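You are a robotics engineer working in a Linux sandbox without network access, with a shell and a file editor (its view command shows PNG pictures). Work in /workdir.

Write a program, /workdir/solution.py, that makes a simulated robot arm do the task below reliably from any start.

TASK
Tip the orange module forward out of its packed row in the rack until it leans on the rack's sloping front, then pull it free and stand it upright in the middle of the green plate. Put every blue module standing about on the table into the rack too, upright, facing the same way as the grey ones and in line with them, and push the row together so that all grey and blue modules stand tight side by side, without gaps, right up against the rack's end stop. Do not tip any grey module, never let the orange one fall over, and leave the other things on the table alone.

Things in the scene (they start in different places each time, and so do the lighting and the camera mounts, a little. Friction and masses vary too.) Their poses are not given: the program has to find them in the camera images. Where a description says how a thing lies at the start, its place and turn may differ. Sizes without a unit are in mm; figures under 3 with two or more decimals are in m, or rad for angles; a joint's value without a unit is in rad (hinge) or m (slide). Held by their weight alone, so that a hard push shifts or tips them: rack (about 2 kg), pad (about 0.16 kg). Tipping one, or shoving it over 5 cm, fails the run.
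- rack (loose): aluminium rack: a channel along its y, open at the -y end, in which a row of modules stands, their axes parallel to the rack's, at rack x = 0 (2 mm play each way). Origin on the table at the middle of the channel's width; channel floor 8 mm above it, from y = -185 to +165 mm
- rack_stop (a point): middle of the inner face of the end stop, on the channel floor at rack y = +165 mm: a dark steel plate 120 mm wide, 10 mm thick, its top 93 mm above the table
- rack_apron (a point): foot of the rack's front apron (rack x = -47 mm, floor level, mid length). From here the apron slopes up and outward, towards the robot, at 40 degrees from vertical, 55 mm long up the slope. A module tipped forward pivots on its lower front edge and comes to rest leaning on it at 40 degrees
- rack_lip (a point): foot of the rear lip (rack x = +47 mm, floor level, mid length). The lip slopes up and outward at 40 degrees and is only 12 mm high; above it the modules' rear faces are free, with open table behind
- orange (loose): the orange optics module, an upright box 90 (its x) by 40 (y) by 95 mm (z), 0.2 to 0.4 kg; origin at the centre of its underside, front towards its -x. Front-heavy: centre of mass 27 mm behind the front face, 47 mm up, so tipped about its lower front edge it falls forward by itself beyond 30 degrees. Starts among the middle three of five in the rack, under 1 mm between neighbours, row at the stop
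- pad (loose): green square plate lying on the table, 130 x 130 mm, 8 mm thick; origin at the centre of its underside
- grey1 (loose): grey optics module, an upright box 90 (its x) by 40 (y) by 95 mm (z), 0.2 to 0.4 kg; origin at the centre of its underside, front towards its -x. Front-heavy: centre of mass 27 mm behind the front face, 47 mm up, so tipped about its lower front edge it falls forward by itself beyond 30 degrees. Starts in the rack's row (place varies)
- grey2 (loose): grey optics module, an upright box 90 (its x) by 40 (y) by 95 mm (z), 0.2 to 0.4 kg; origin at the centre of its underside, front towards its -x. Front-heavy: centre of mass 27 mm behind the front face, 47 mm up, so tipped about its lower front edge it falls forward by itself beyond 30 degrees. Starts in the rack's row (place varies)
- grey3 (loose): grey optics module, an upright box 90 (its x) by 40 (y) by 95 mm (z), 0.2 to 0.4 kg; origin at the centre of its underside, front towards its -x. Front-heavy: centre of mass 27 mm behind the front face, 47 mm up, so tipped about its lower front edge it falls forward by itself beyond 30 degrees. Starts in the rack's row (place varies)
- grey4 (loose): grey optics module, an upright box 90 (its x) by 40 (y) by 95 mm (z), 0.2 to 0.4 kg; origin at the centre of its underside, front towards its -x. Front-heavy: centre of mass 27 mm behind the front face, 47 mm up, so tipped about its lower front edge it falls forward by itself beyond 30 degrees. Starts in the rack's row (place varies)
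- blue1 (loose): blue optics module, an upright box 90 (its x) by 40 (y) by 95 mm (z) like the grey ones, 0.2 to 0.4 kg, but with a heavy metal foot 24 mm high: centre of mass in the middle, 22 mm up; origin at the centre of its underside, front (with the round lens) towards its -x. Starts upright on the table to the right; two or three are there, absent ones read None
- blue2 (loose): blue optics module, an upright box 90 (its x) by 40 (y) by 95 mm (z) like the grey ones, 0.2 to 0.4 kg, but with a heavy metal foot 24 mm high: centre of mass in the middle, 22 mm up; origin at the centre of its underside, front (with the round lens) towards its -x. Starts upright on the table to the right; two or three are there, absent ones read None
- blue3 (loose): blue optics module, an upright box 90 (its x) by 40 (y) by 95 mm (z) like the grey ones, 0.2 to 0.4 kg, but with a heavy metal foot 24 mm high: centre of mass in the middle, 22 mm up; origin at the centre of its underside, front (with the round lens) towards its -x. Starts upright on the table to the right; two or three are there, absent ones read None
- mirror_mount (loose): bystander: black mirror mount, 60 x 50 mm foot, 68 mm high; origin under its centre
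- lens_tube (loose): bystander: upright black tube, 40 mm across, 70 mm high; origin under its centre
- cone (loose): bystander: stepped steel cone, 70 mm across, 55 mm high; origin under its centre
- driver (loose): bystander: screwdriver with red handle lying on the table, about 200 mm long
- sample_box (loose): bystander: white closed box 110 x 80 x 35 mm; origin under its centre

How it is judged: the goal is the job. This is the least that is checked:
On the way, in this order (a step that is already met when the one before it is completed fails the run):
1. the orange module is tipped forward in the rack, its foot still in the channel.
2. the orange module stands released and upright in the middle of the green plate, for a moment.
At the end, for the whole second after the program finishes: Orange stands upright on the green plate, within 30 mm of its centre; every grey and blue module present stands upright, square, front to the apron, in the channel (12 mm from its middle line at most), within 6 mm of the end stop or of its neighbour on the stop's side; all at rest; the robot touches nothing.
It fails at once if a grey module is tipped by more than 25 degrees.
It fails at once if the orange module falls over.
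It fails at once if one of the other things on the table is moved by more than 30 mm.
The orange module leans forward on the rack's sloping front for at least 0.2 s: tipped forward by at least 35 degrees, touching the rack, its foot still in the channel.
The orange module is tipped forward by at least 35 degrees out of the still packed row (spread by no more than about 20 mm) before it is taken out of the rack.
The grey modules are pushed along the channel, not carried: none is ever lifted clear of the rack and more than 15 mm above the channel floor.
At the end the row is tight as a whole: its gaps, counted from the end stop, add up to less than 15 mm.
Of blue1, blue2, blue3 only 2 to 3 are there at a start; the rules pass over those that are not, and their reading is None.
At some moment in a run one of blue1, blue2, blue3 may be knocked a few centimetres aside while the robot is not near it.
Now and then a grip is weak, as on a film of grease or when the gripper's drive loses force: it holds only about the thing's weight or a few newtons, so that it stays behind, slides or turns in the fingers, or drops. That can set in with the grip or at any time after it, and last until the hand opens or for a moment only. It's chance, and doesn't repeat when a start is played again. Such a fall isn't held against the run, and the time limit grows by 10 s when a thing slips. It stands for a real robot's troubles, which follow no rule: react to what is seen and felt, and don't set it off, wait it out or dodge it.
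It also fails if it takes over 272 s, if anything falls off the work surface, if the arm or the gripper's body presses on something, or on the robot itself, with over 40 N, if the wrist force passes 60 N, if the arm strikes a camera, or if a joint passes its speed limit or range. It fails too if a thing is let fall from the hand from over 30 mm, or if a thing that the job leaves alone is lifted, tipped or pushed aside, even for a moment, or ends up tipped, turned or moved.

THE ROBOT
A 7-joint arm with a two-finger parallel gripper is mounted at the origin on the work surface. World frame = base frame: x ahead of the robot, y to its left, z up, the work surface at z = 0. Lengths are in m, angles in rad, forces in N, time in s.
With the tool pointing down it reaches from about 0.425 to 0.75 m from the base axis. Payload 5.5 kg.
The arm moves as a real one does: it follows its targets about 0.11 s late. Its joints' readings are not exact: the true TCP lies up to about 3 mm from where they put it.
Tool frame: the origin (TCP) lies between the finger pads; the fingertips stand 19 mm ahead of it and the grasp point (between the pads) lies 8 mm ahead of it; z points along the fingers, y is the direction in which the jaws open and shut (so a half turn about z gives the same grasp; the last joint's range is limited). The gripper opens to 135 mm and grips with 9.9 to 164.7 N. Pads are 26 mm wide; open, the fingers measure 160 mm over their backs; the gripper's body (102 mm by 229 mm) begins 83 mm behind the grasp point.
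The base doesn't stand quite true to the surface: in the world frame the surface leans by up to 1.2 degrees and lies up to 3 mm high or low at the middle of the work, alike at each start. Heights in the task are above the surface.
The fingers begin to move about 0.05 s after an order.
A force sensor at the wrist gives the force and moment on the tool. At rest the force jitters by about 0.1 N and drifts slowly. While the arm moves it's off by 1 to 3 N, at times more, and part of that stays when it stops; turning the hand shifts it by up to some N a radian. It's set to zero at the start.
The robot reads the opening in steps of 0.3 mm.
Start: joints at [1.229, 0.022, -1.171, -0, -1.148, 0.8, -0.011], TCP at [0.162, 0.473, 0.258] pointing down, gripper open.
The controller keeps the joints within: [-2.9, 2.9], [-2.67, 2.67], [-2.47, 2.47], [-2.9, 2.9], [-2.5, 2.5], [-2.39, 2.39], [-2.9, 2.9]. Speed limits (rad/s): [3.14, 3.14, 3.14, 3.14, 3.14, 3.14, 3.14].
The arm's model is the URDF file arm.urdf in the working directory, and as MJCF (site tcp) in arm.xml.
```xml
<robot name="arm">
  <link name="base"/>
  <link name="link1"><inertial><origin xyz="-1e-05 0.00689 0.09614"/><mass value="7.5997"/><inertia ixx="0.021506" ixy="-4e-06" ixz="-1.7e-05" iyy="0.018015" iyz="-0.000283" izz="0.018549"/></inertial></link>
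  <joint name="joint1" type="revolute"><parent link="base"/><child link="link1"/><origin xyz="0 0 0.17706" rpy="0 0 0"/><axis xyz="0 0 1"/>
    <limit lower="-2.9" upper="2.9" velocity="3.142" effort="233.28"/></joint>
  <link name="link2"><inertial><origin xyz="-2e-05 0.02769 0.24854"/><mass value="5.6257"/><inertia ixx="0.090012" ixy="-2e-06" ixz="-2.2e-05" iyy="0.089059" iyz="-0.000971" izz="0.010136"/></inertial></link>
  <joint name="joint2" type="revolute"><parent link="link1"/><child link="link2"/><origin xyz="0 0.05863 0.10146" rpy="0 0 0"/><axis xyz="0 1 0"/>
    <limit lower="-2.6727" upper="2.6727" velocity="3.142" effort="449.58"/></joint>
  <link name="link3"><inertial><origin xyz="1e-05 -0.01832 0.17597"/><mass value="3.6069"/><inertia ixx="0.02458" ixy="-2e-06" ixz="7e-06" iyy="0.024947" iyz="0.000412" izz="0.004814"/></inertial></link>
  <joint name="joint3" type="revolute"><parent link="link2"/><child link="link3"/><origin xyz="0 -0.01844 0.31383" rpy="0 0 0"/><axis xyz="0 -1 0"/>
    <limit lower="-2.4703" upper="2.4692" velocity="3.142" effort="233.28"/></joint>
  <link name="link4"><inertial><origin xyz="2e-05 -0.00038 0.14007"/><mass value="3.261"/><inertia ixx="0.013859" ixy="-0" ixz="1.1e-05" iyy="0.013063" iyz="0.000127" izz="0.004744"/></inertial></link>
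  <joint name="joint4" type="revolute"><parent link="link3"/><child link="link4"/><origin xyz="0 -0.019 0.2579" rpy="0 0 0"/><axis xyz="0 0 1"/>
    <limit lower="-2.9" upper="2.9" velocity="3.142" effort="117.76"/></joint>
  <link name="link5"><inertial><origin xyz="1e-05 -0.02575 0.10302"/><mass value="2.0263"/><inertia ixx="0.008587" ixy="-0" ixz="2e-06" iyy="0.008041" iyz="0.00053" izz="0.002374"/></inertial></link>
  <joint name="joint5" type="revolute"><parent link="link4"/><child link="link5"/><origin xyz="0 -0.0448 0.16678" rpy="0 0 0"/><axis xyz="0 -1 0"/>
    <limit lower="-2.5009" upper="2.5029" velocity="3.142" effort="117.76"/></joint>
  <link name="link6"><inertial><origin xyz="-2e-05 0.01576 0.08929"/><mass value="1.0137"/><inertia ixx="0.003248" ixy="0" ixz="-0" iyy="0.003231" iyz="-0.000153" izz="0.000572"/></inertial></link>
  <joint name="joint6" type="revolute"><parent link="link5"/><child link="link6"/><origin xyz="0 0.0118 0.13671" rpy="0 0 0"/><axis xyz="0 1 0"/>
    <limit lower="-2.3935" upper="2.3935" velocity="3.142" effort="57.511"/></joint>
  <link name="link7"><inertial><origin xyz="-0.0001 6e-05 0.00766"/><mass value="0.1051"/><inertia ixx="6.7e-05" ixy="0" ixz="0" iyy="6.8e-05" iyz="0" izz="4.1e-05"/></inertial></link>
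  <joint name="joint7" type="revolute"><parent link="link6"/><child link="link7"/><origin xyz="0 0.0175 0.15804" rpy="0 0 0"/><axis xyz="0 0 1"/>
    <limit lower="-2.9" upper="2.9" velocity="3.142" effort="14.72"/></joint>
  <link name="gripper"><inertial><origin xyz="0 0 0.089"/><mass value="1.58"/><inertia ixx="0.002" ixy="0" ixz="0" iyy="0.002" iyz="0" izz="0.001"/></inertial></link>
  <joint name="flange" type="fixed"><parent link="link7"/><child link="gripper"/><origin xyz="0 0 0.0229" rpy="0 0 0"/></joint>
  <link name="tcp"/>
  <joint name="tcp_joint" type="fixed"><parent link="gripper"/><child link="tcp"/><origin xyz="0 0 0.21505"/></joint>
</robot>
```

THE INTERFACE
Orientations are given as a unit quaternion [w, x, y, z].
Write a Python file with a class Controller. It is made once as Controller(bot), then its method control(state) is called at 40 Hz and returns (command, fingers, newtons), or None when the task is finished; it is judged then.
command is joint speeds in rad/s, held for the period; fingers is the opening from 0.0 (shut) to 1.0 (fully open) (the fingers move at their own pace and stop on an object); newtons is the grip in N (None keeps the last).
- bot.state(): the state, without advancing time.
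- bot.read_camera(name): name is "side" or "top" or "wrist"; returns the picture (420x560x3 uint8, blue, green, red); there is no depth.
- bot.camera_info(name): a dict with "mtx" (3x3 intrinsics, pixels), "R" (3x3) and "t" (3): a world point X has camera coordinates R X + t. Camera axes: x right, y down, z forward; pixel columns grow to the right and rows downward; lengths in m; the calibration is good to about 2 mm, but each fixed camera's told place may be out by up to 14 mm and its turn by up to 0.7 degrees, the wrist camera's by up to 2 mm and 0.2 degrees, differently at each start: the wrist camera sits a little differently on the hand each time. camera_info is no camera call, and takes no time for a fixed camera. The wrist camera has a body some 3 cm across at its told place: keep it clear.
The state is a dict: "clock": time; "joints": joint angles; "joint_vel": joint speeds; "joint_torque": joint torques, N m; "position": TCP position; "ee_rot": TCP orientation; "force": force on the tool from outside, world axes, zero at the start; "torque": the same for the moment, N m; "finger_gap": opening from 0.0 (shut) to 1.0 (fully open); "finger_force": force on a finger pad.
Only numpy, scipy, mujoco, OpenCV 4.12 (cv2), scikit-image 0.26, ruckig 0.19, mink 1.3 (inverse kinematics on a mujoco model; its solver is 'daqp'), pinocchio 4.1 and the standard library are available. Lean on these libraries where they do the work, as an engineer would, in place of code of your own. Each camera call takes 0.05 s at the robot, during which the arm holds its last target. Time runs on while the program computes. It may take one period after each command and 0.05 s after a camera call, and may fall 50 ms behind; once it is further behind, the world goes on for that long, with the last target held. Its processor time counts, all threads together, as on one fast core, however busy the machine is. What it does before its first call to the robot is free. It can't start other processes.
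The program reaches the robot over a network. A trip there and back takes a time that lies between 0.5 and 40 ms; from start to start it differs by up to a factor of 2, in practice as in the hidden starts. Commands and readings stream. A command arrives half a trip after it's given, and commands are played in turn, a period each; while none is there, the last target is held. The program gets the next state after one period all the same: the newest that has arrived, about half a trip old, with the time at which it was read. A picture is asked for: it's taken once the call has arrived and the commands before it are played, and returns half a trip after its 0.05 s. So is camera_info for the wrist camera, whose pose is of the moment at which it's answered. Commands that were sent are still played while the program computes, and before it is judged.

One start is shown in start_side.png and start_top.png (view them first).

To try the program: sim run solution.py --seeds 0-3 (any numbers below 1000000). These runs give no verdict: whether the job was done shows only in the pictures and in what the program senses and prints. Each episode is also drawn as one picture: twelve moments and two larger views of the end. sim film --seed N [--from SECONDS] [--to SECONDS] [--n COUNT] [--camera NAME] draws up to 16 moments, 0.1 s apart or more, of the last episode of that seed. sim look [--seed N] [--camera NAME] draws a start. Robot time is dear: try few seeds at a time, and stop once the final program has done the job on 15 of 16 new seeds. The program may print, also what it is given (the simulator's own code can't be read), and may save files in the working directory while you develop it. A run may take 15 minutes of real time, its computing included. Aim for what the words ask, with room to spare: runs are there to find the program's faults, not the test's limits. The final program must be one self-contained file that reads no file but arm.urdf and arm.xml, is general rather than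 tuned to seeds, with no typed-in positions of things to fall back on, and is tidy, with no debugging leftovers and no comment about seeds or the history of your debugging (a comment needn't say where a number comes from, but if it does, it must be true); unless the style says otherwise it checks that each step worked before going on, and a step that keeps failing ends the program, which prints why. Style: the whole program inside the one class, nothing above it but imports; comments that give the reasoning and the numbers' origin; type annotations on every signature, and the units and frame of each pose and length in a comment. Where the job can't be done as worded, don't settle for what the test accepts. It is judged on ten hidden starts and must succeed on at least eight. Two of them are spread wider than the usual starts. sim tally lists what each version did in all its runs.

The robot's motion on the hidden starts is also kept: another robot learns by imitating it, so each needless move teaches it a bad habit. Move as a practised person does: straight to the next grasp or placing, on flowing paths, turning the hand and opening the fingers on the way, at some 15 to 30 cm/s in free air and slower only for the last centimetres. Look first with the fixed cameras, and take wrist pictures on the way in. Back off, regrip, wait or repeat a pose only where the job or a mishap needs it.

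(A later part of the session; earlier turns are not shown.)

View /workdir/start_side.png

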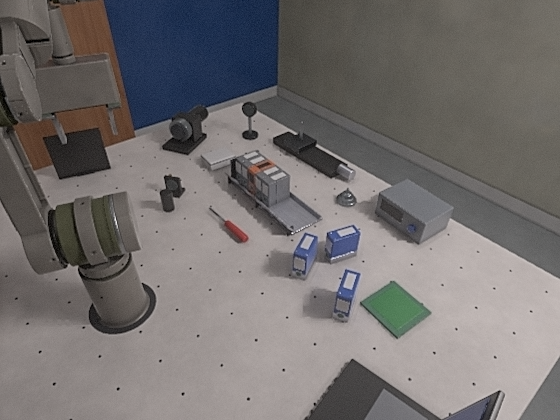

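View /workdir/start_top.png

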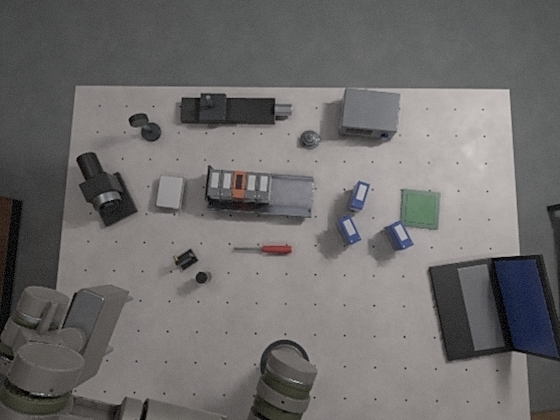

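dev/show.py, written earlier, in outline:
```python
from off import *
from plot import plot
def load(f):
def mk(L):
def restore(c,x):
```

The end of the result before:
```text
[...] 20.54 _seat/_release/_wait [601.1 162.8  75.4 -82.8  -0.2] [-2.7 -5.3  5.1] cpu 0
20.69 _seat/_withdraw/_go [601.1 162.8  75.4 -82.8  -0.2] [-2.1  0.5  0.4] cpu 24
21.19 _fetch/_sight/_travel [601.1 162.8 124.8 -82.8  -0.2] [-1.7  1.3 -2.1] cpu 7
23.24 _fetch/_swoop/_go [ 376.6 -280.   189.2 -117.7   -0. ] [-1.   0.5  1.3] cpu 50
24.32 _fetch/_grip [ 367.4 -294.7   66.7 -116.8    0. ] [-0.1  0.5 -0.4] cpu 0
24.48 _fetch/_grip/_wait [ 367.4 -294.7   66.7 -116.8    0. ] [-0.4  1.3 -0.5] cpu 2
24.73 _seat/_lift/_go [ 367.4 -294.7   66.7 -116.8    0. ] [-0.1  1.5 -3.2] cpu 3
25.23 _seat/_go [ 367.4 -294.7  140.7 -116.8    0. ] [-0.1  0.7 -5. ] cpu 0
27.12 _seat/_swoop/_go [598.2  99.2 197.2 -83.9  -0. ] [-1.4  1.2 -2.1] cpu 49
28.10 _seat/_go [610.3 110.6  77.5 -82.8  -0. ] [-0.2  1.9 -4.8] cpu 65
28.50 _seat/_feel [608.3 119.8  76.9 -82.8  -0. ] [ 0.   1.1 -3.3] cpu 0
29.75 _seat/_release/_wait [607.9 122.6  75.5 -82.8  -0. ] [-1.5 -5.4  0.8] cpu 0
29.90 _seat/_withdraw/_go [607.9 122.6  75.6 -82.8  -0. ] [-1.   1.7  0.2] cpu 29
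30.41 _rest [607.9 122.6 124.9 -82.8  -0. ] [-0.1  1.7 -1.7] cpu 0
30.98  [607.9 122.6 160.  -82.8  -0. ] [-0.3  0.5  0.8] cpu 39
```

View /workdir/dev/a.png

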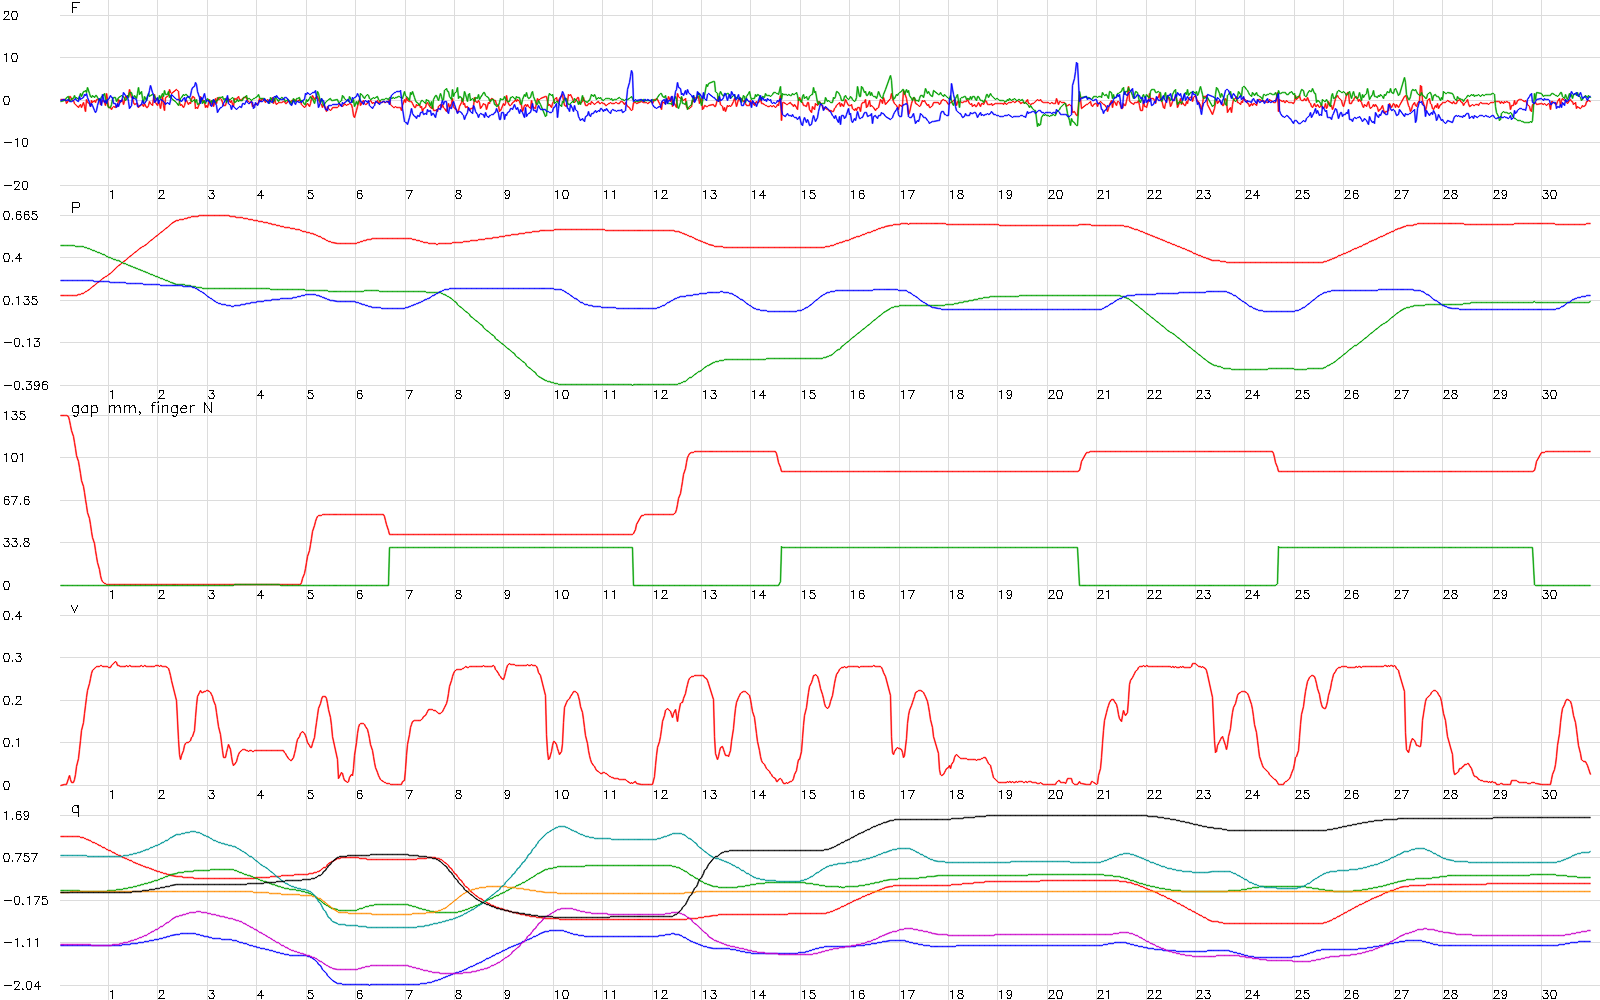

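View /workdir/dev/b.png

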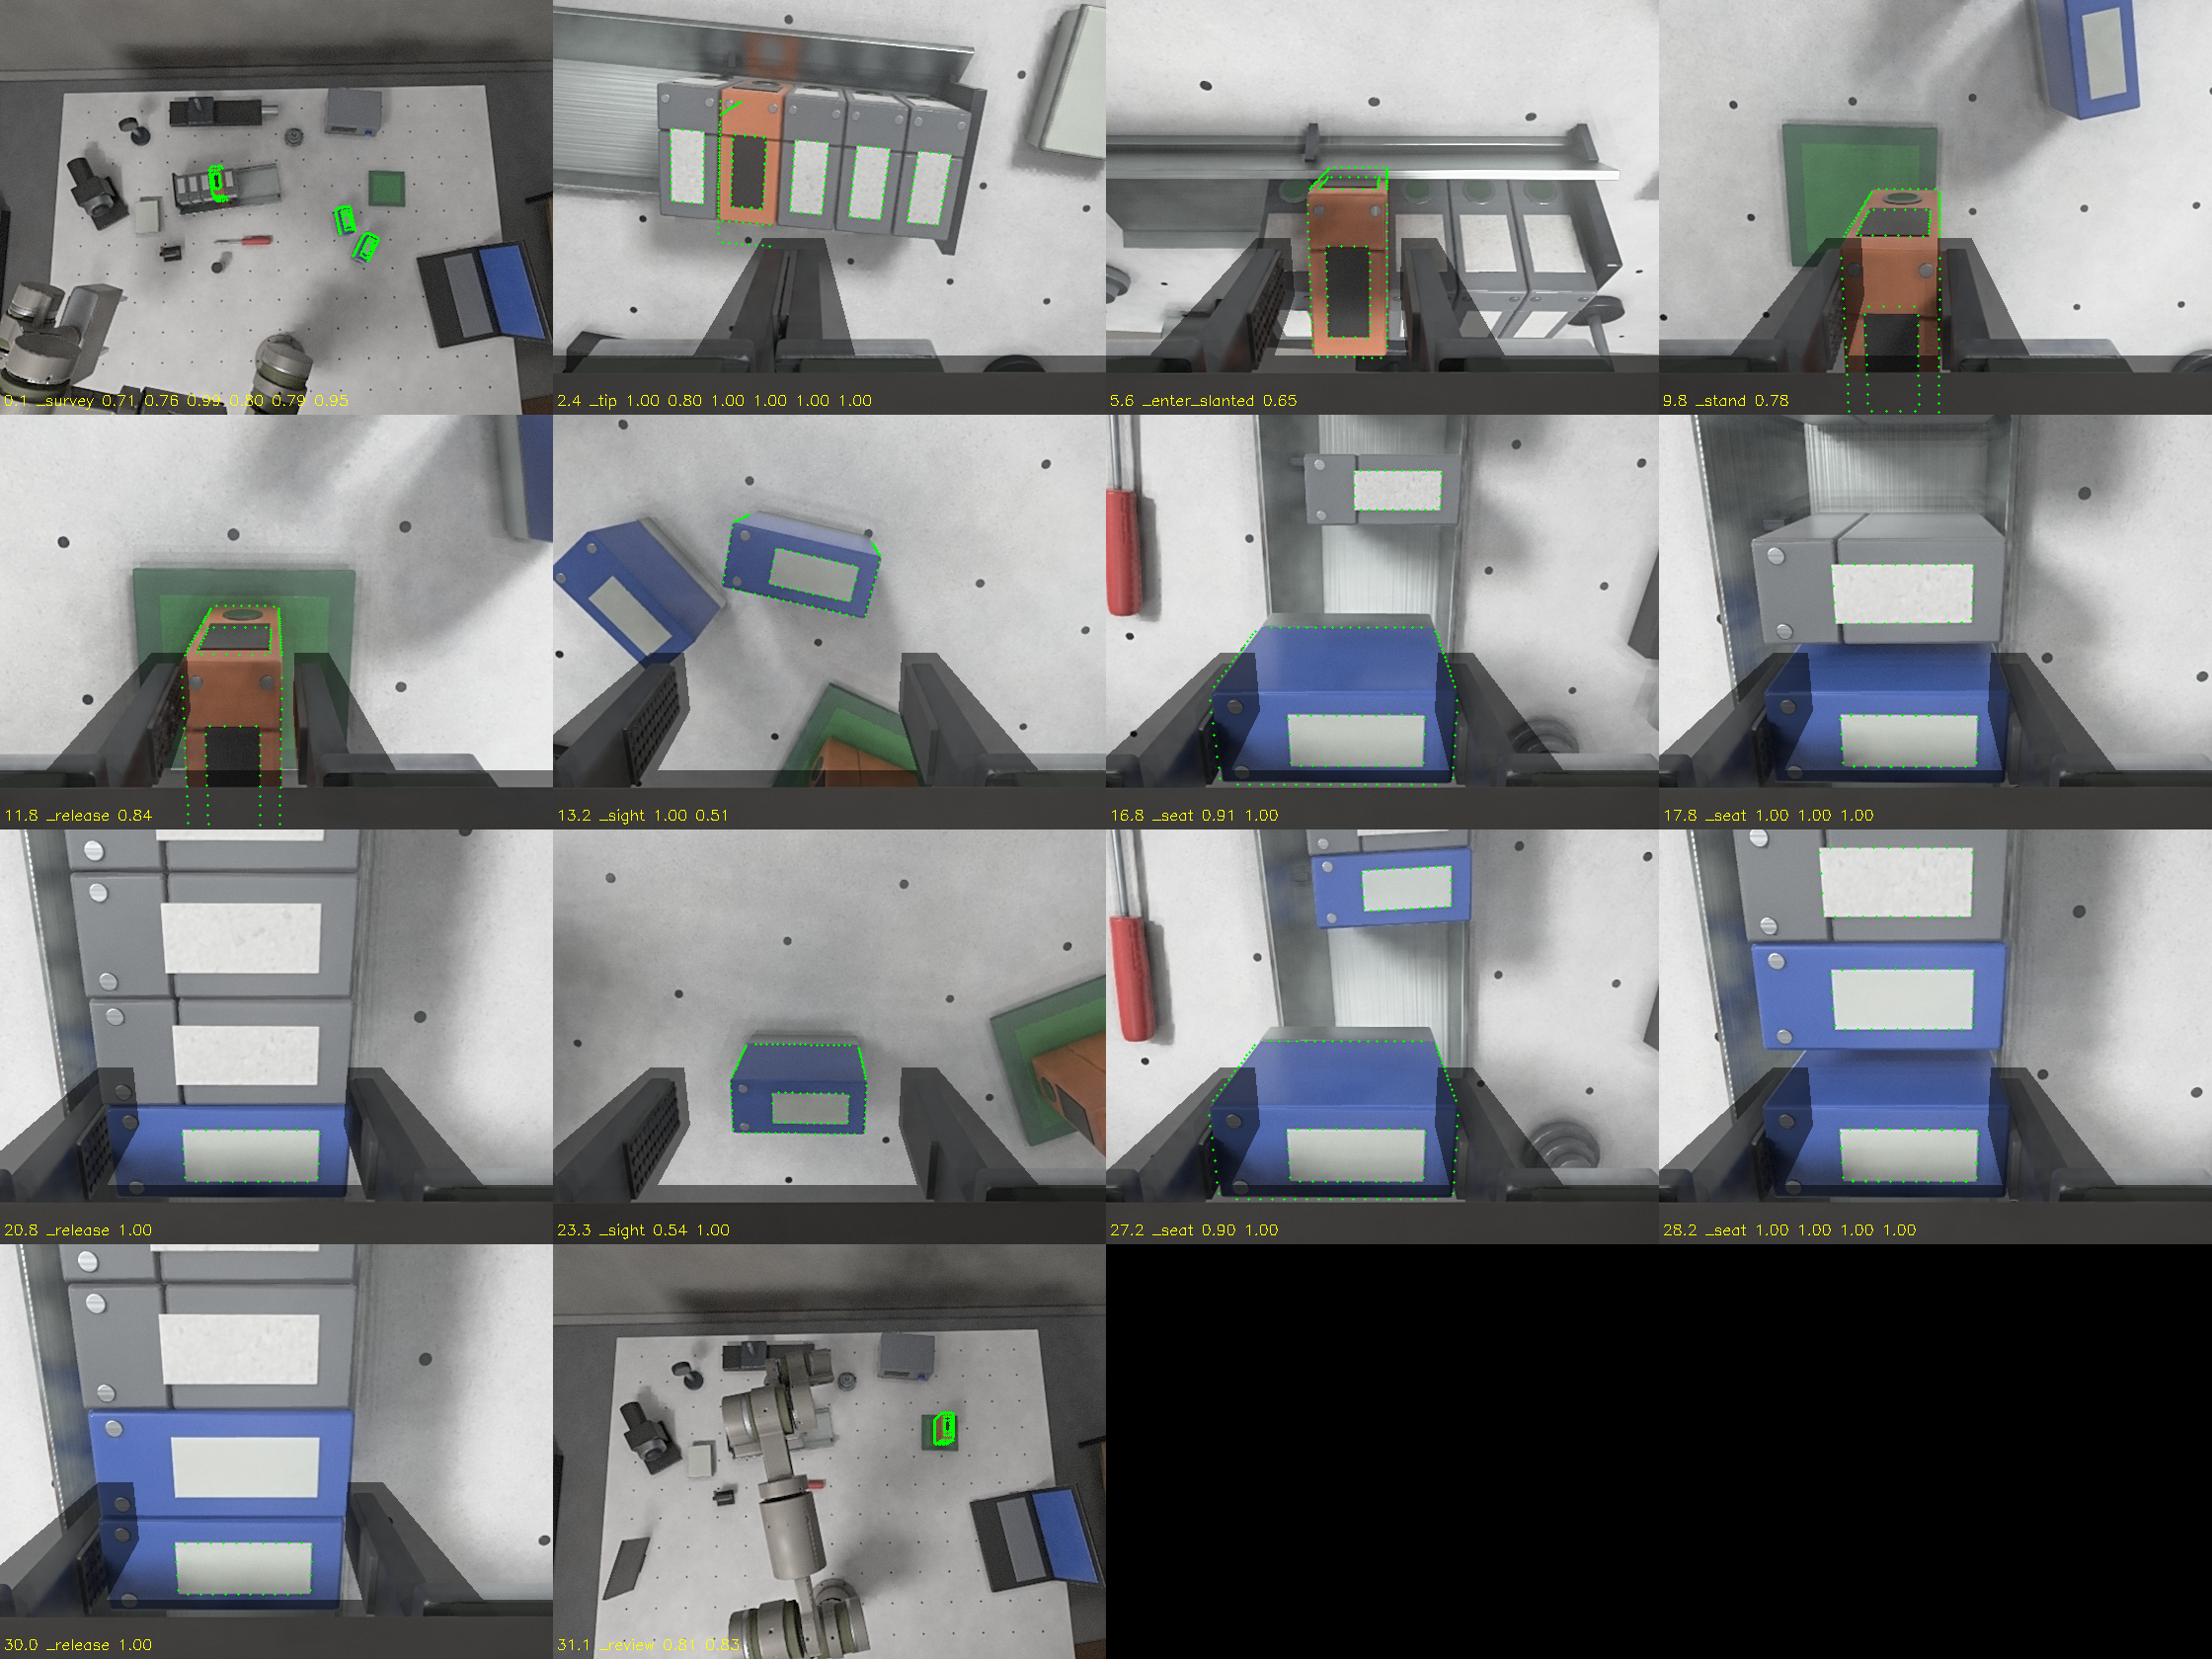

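```bash
cd /workdir; cat > dev/t3.py <<'E'
from show import *
for f in files()[1:]:
    L=load(f);c=mk(L)
    for x in L:
        if x[0]=='pic' and x[5]=='_enter_slanted':
            v=restore(c,x);e=c.modules['orange'];c.outlines['bright']=c.outlines['grey']
            o=c.outlines['orange'];print('exp',desc(e))
            p,m=c._fit(v,'orange',e,'free',20);print('full',desc(p),m)
            p2,m=c._fit(v,'bright',p,'held',5);p2,m=c._fit(v,'bright',p2,'held',5);print('label',desc(p2),m)
            c.outlines['orange']=o[o[:,0,2]>.055]
            for fr in('free','held'):
                p,m=c._fit(v,'orange',e,fr,20);p,m=c._fit(v,'orange',p,fr,5);print('upper',desc(p),m, c._place(np.linalg.inv(c.row),c._place(p,[-.045,0,0]))*1e3)
            c.outlines['orange']=o
            cv2.imwrite('dev/a.png',overlay(c,v,x[2],[('orange',p)],3)[400:,400:1300])
E
python dev/t3.py; sim film --seed 1 --from 3.2 --to 8.4 --n 12 --camera side
```

View /workdir/dev/a.png

```text
exp [608.2 121.1  39.5  -8.2  40. ]
full [606.9 118.6  38.3  -8.1  42.4] 0.678082191780822
label [609.4 117.9  39.3  -8.1  43.4] 1.0
upper [607.1 118.6  38.3  -8.1  42.4] 0.9074074074074074 [ -44.5374 -123.9728   -2.5973]
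upper [607.1 118.   38.2  -8.2  42.4] 0.8981481481481481 [ -44.4071 -124.4174   -2.6425]
exp [586.9 200.7  36.7   7.2  40. ]
full [585.3 200.8  41.2   7.   44. ] 0.6521739130434783
label [588.3 200.7  40.4   7.   44.2] 1.0
upper [585.1 200.6  41.    7.   43.8] 0.94 [ -44.8365 -122.0156    2.1054]
upper [586.2 199.4  42.3   7.2  44.8] 0.92 [ -43.3282 -123.5405    2.8528]
picture: /workdir/pics/part_0_1.png
```

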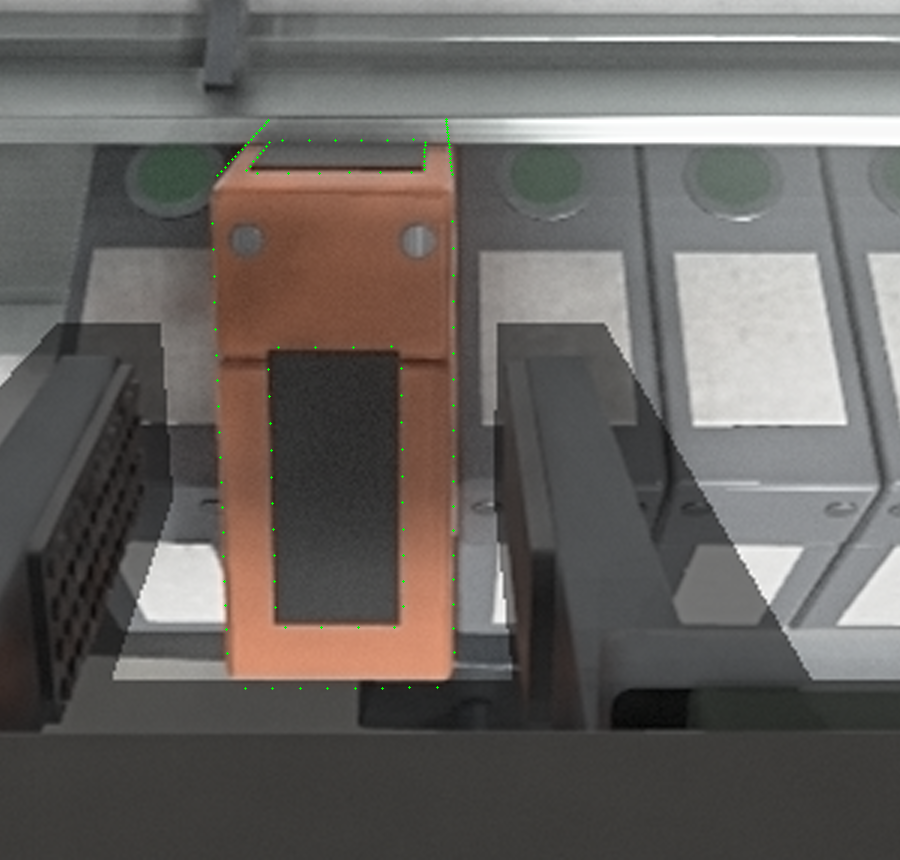

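View /workdir/pics/part_0_1.png

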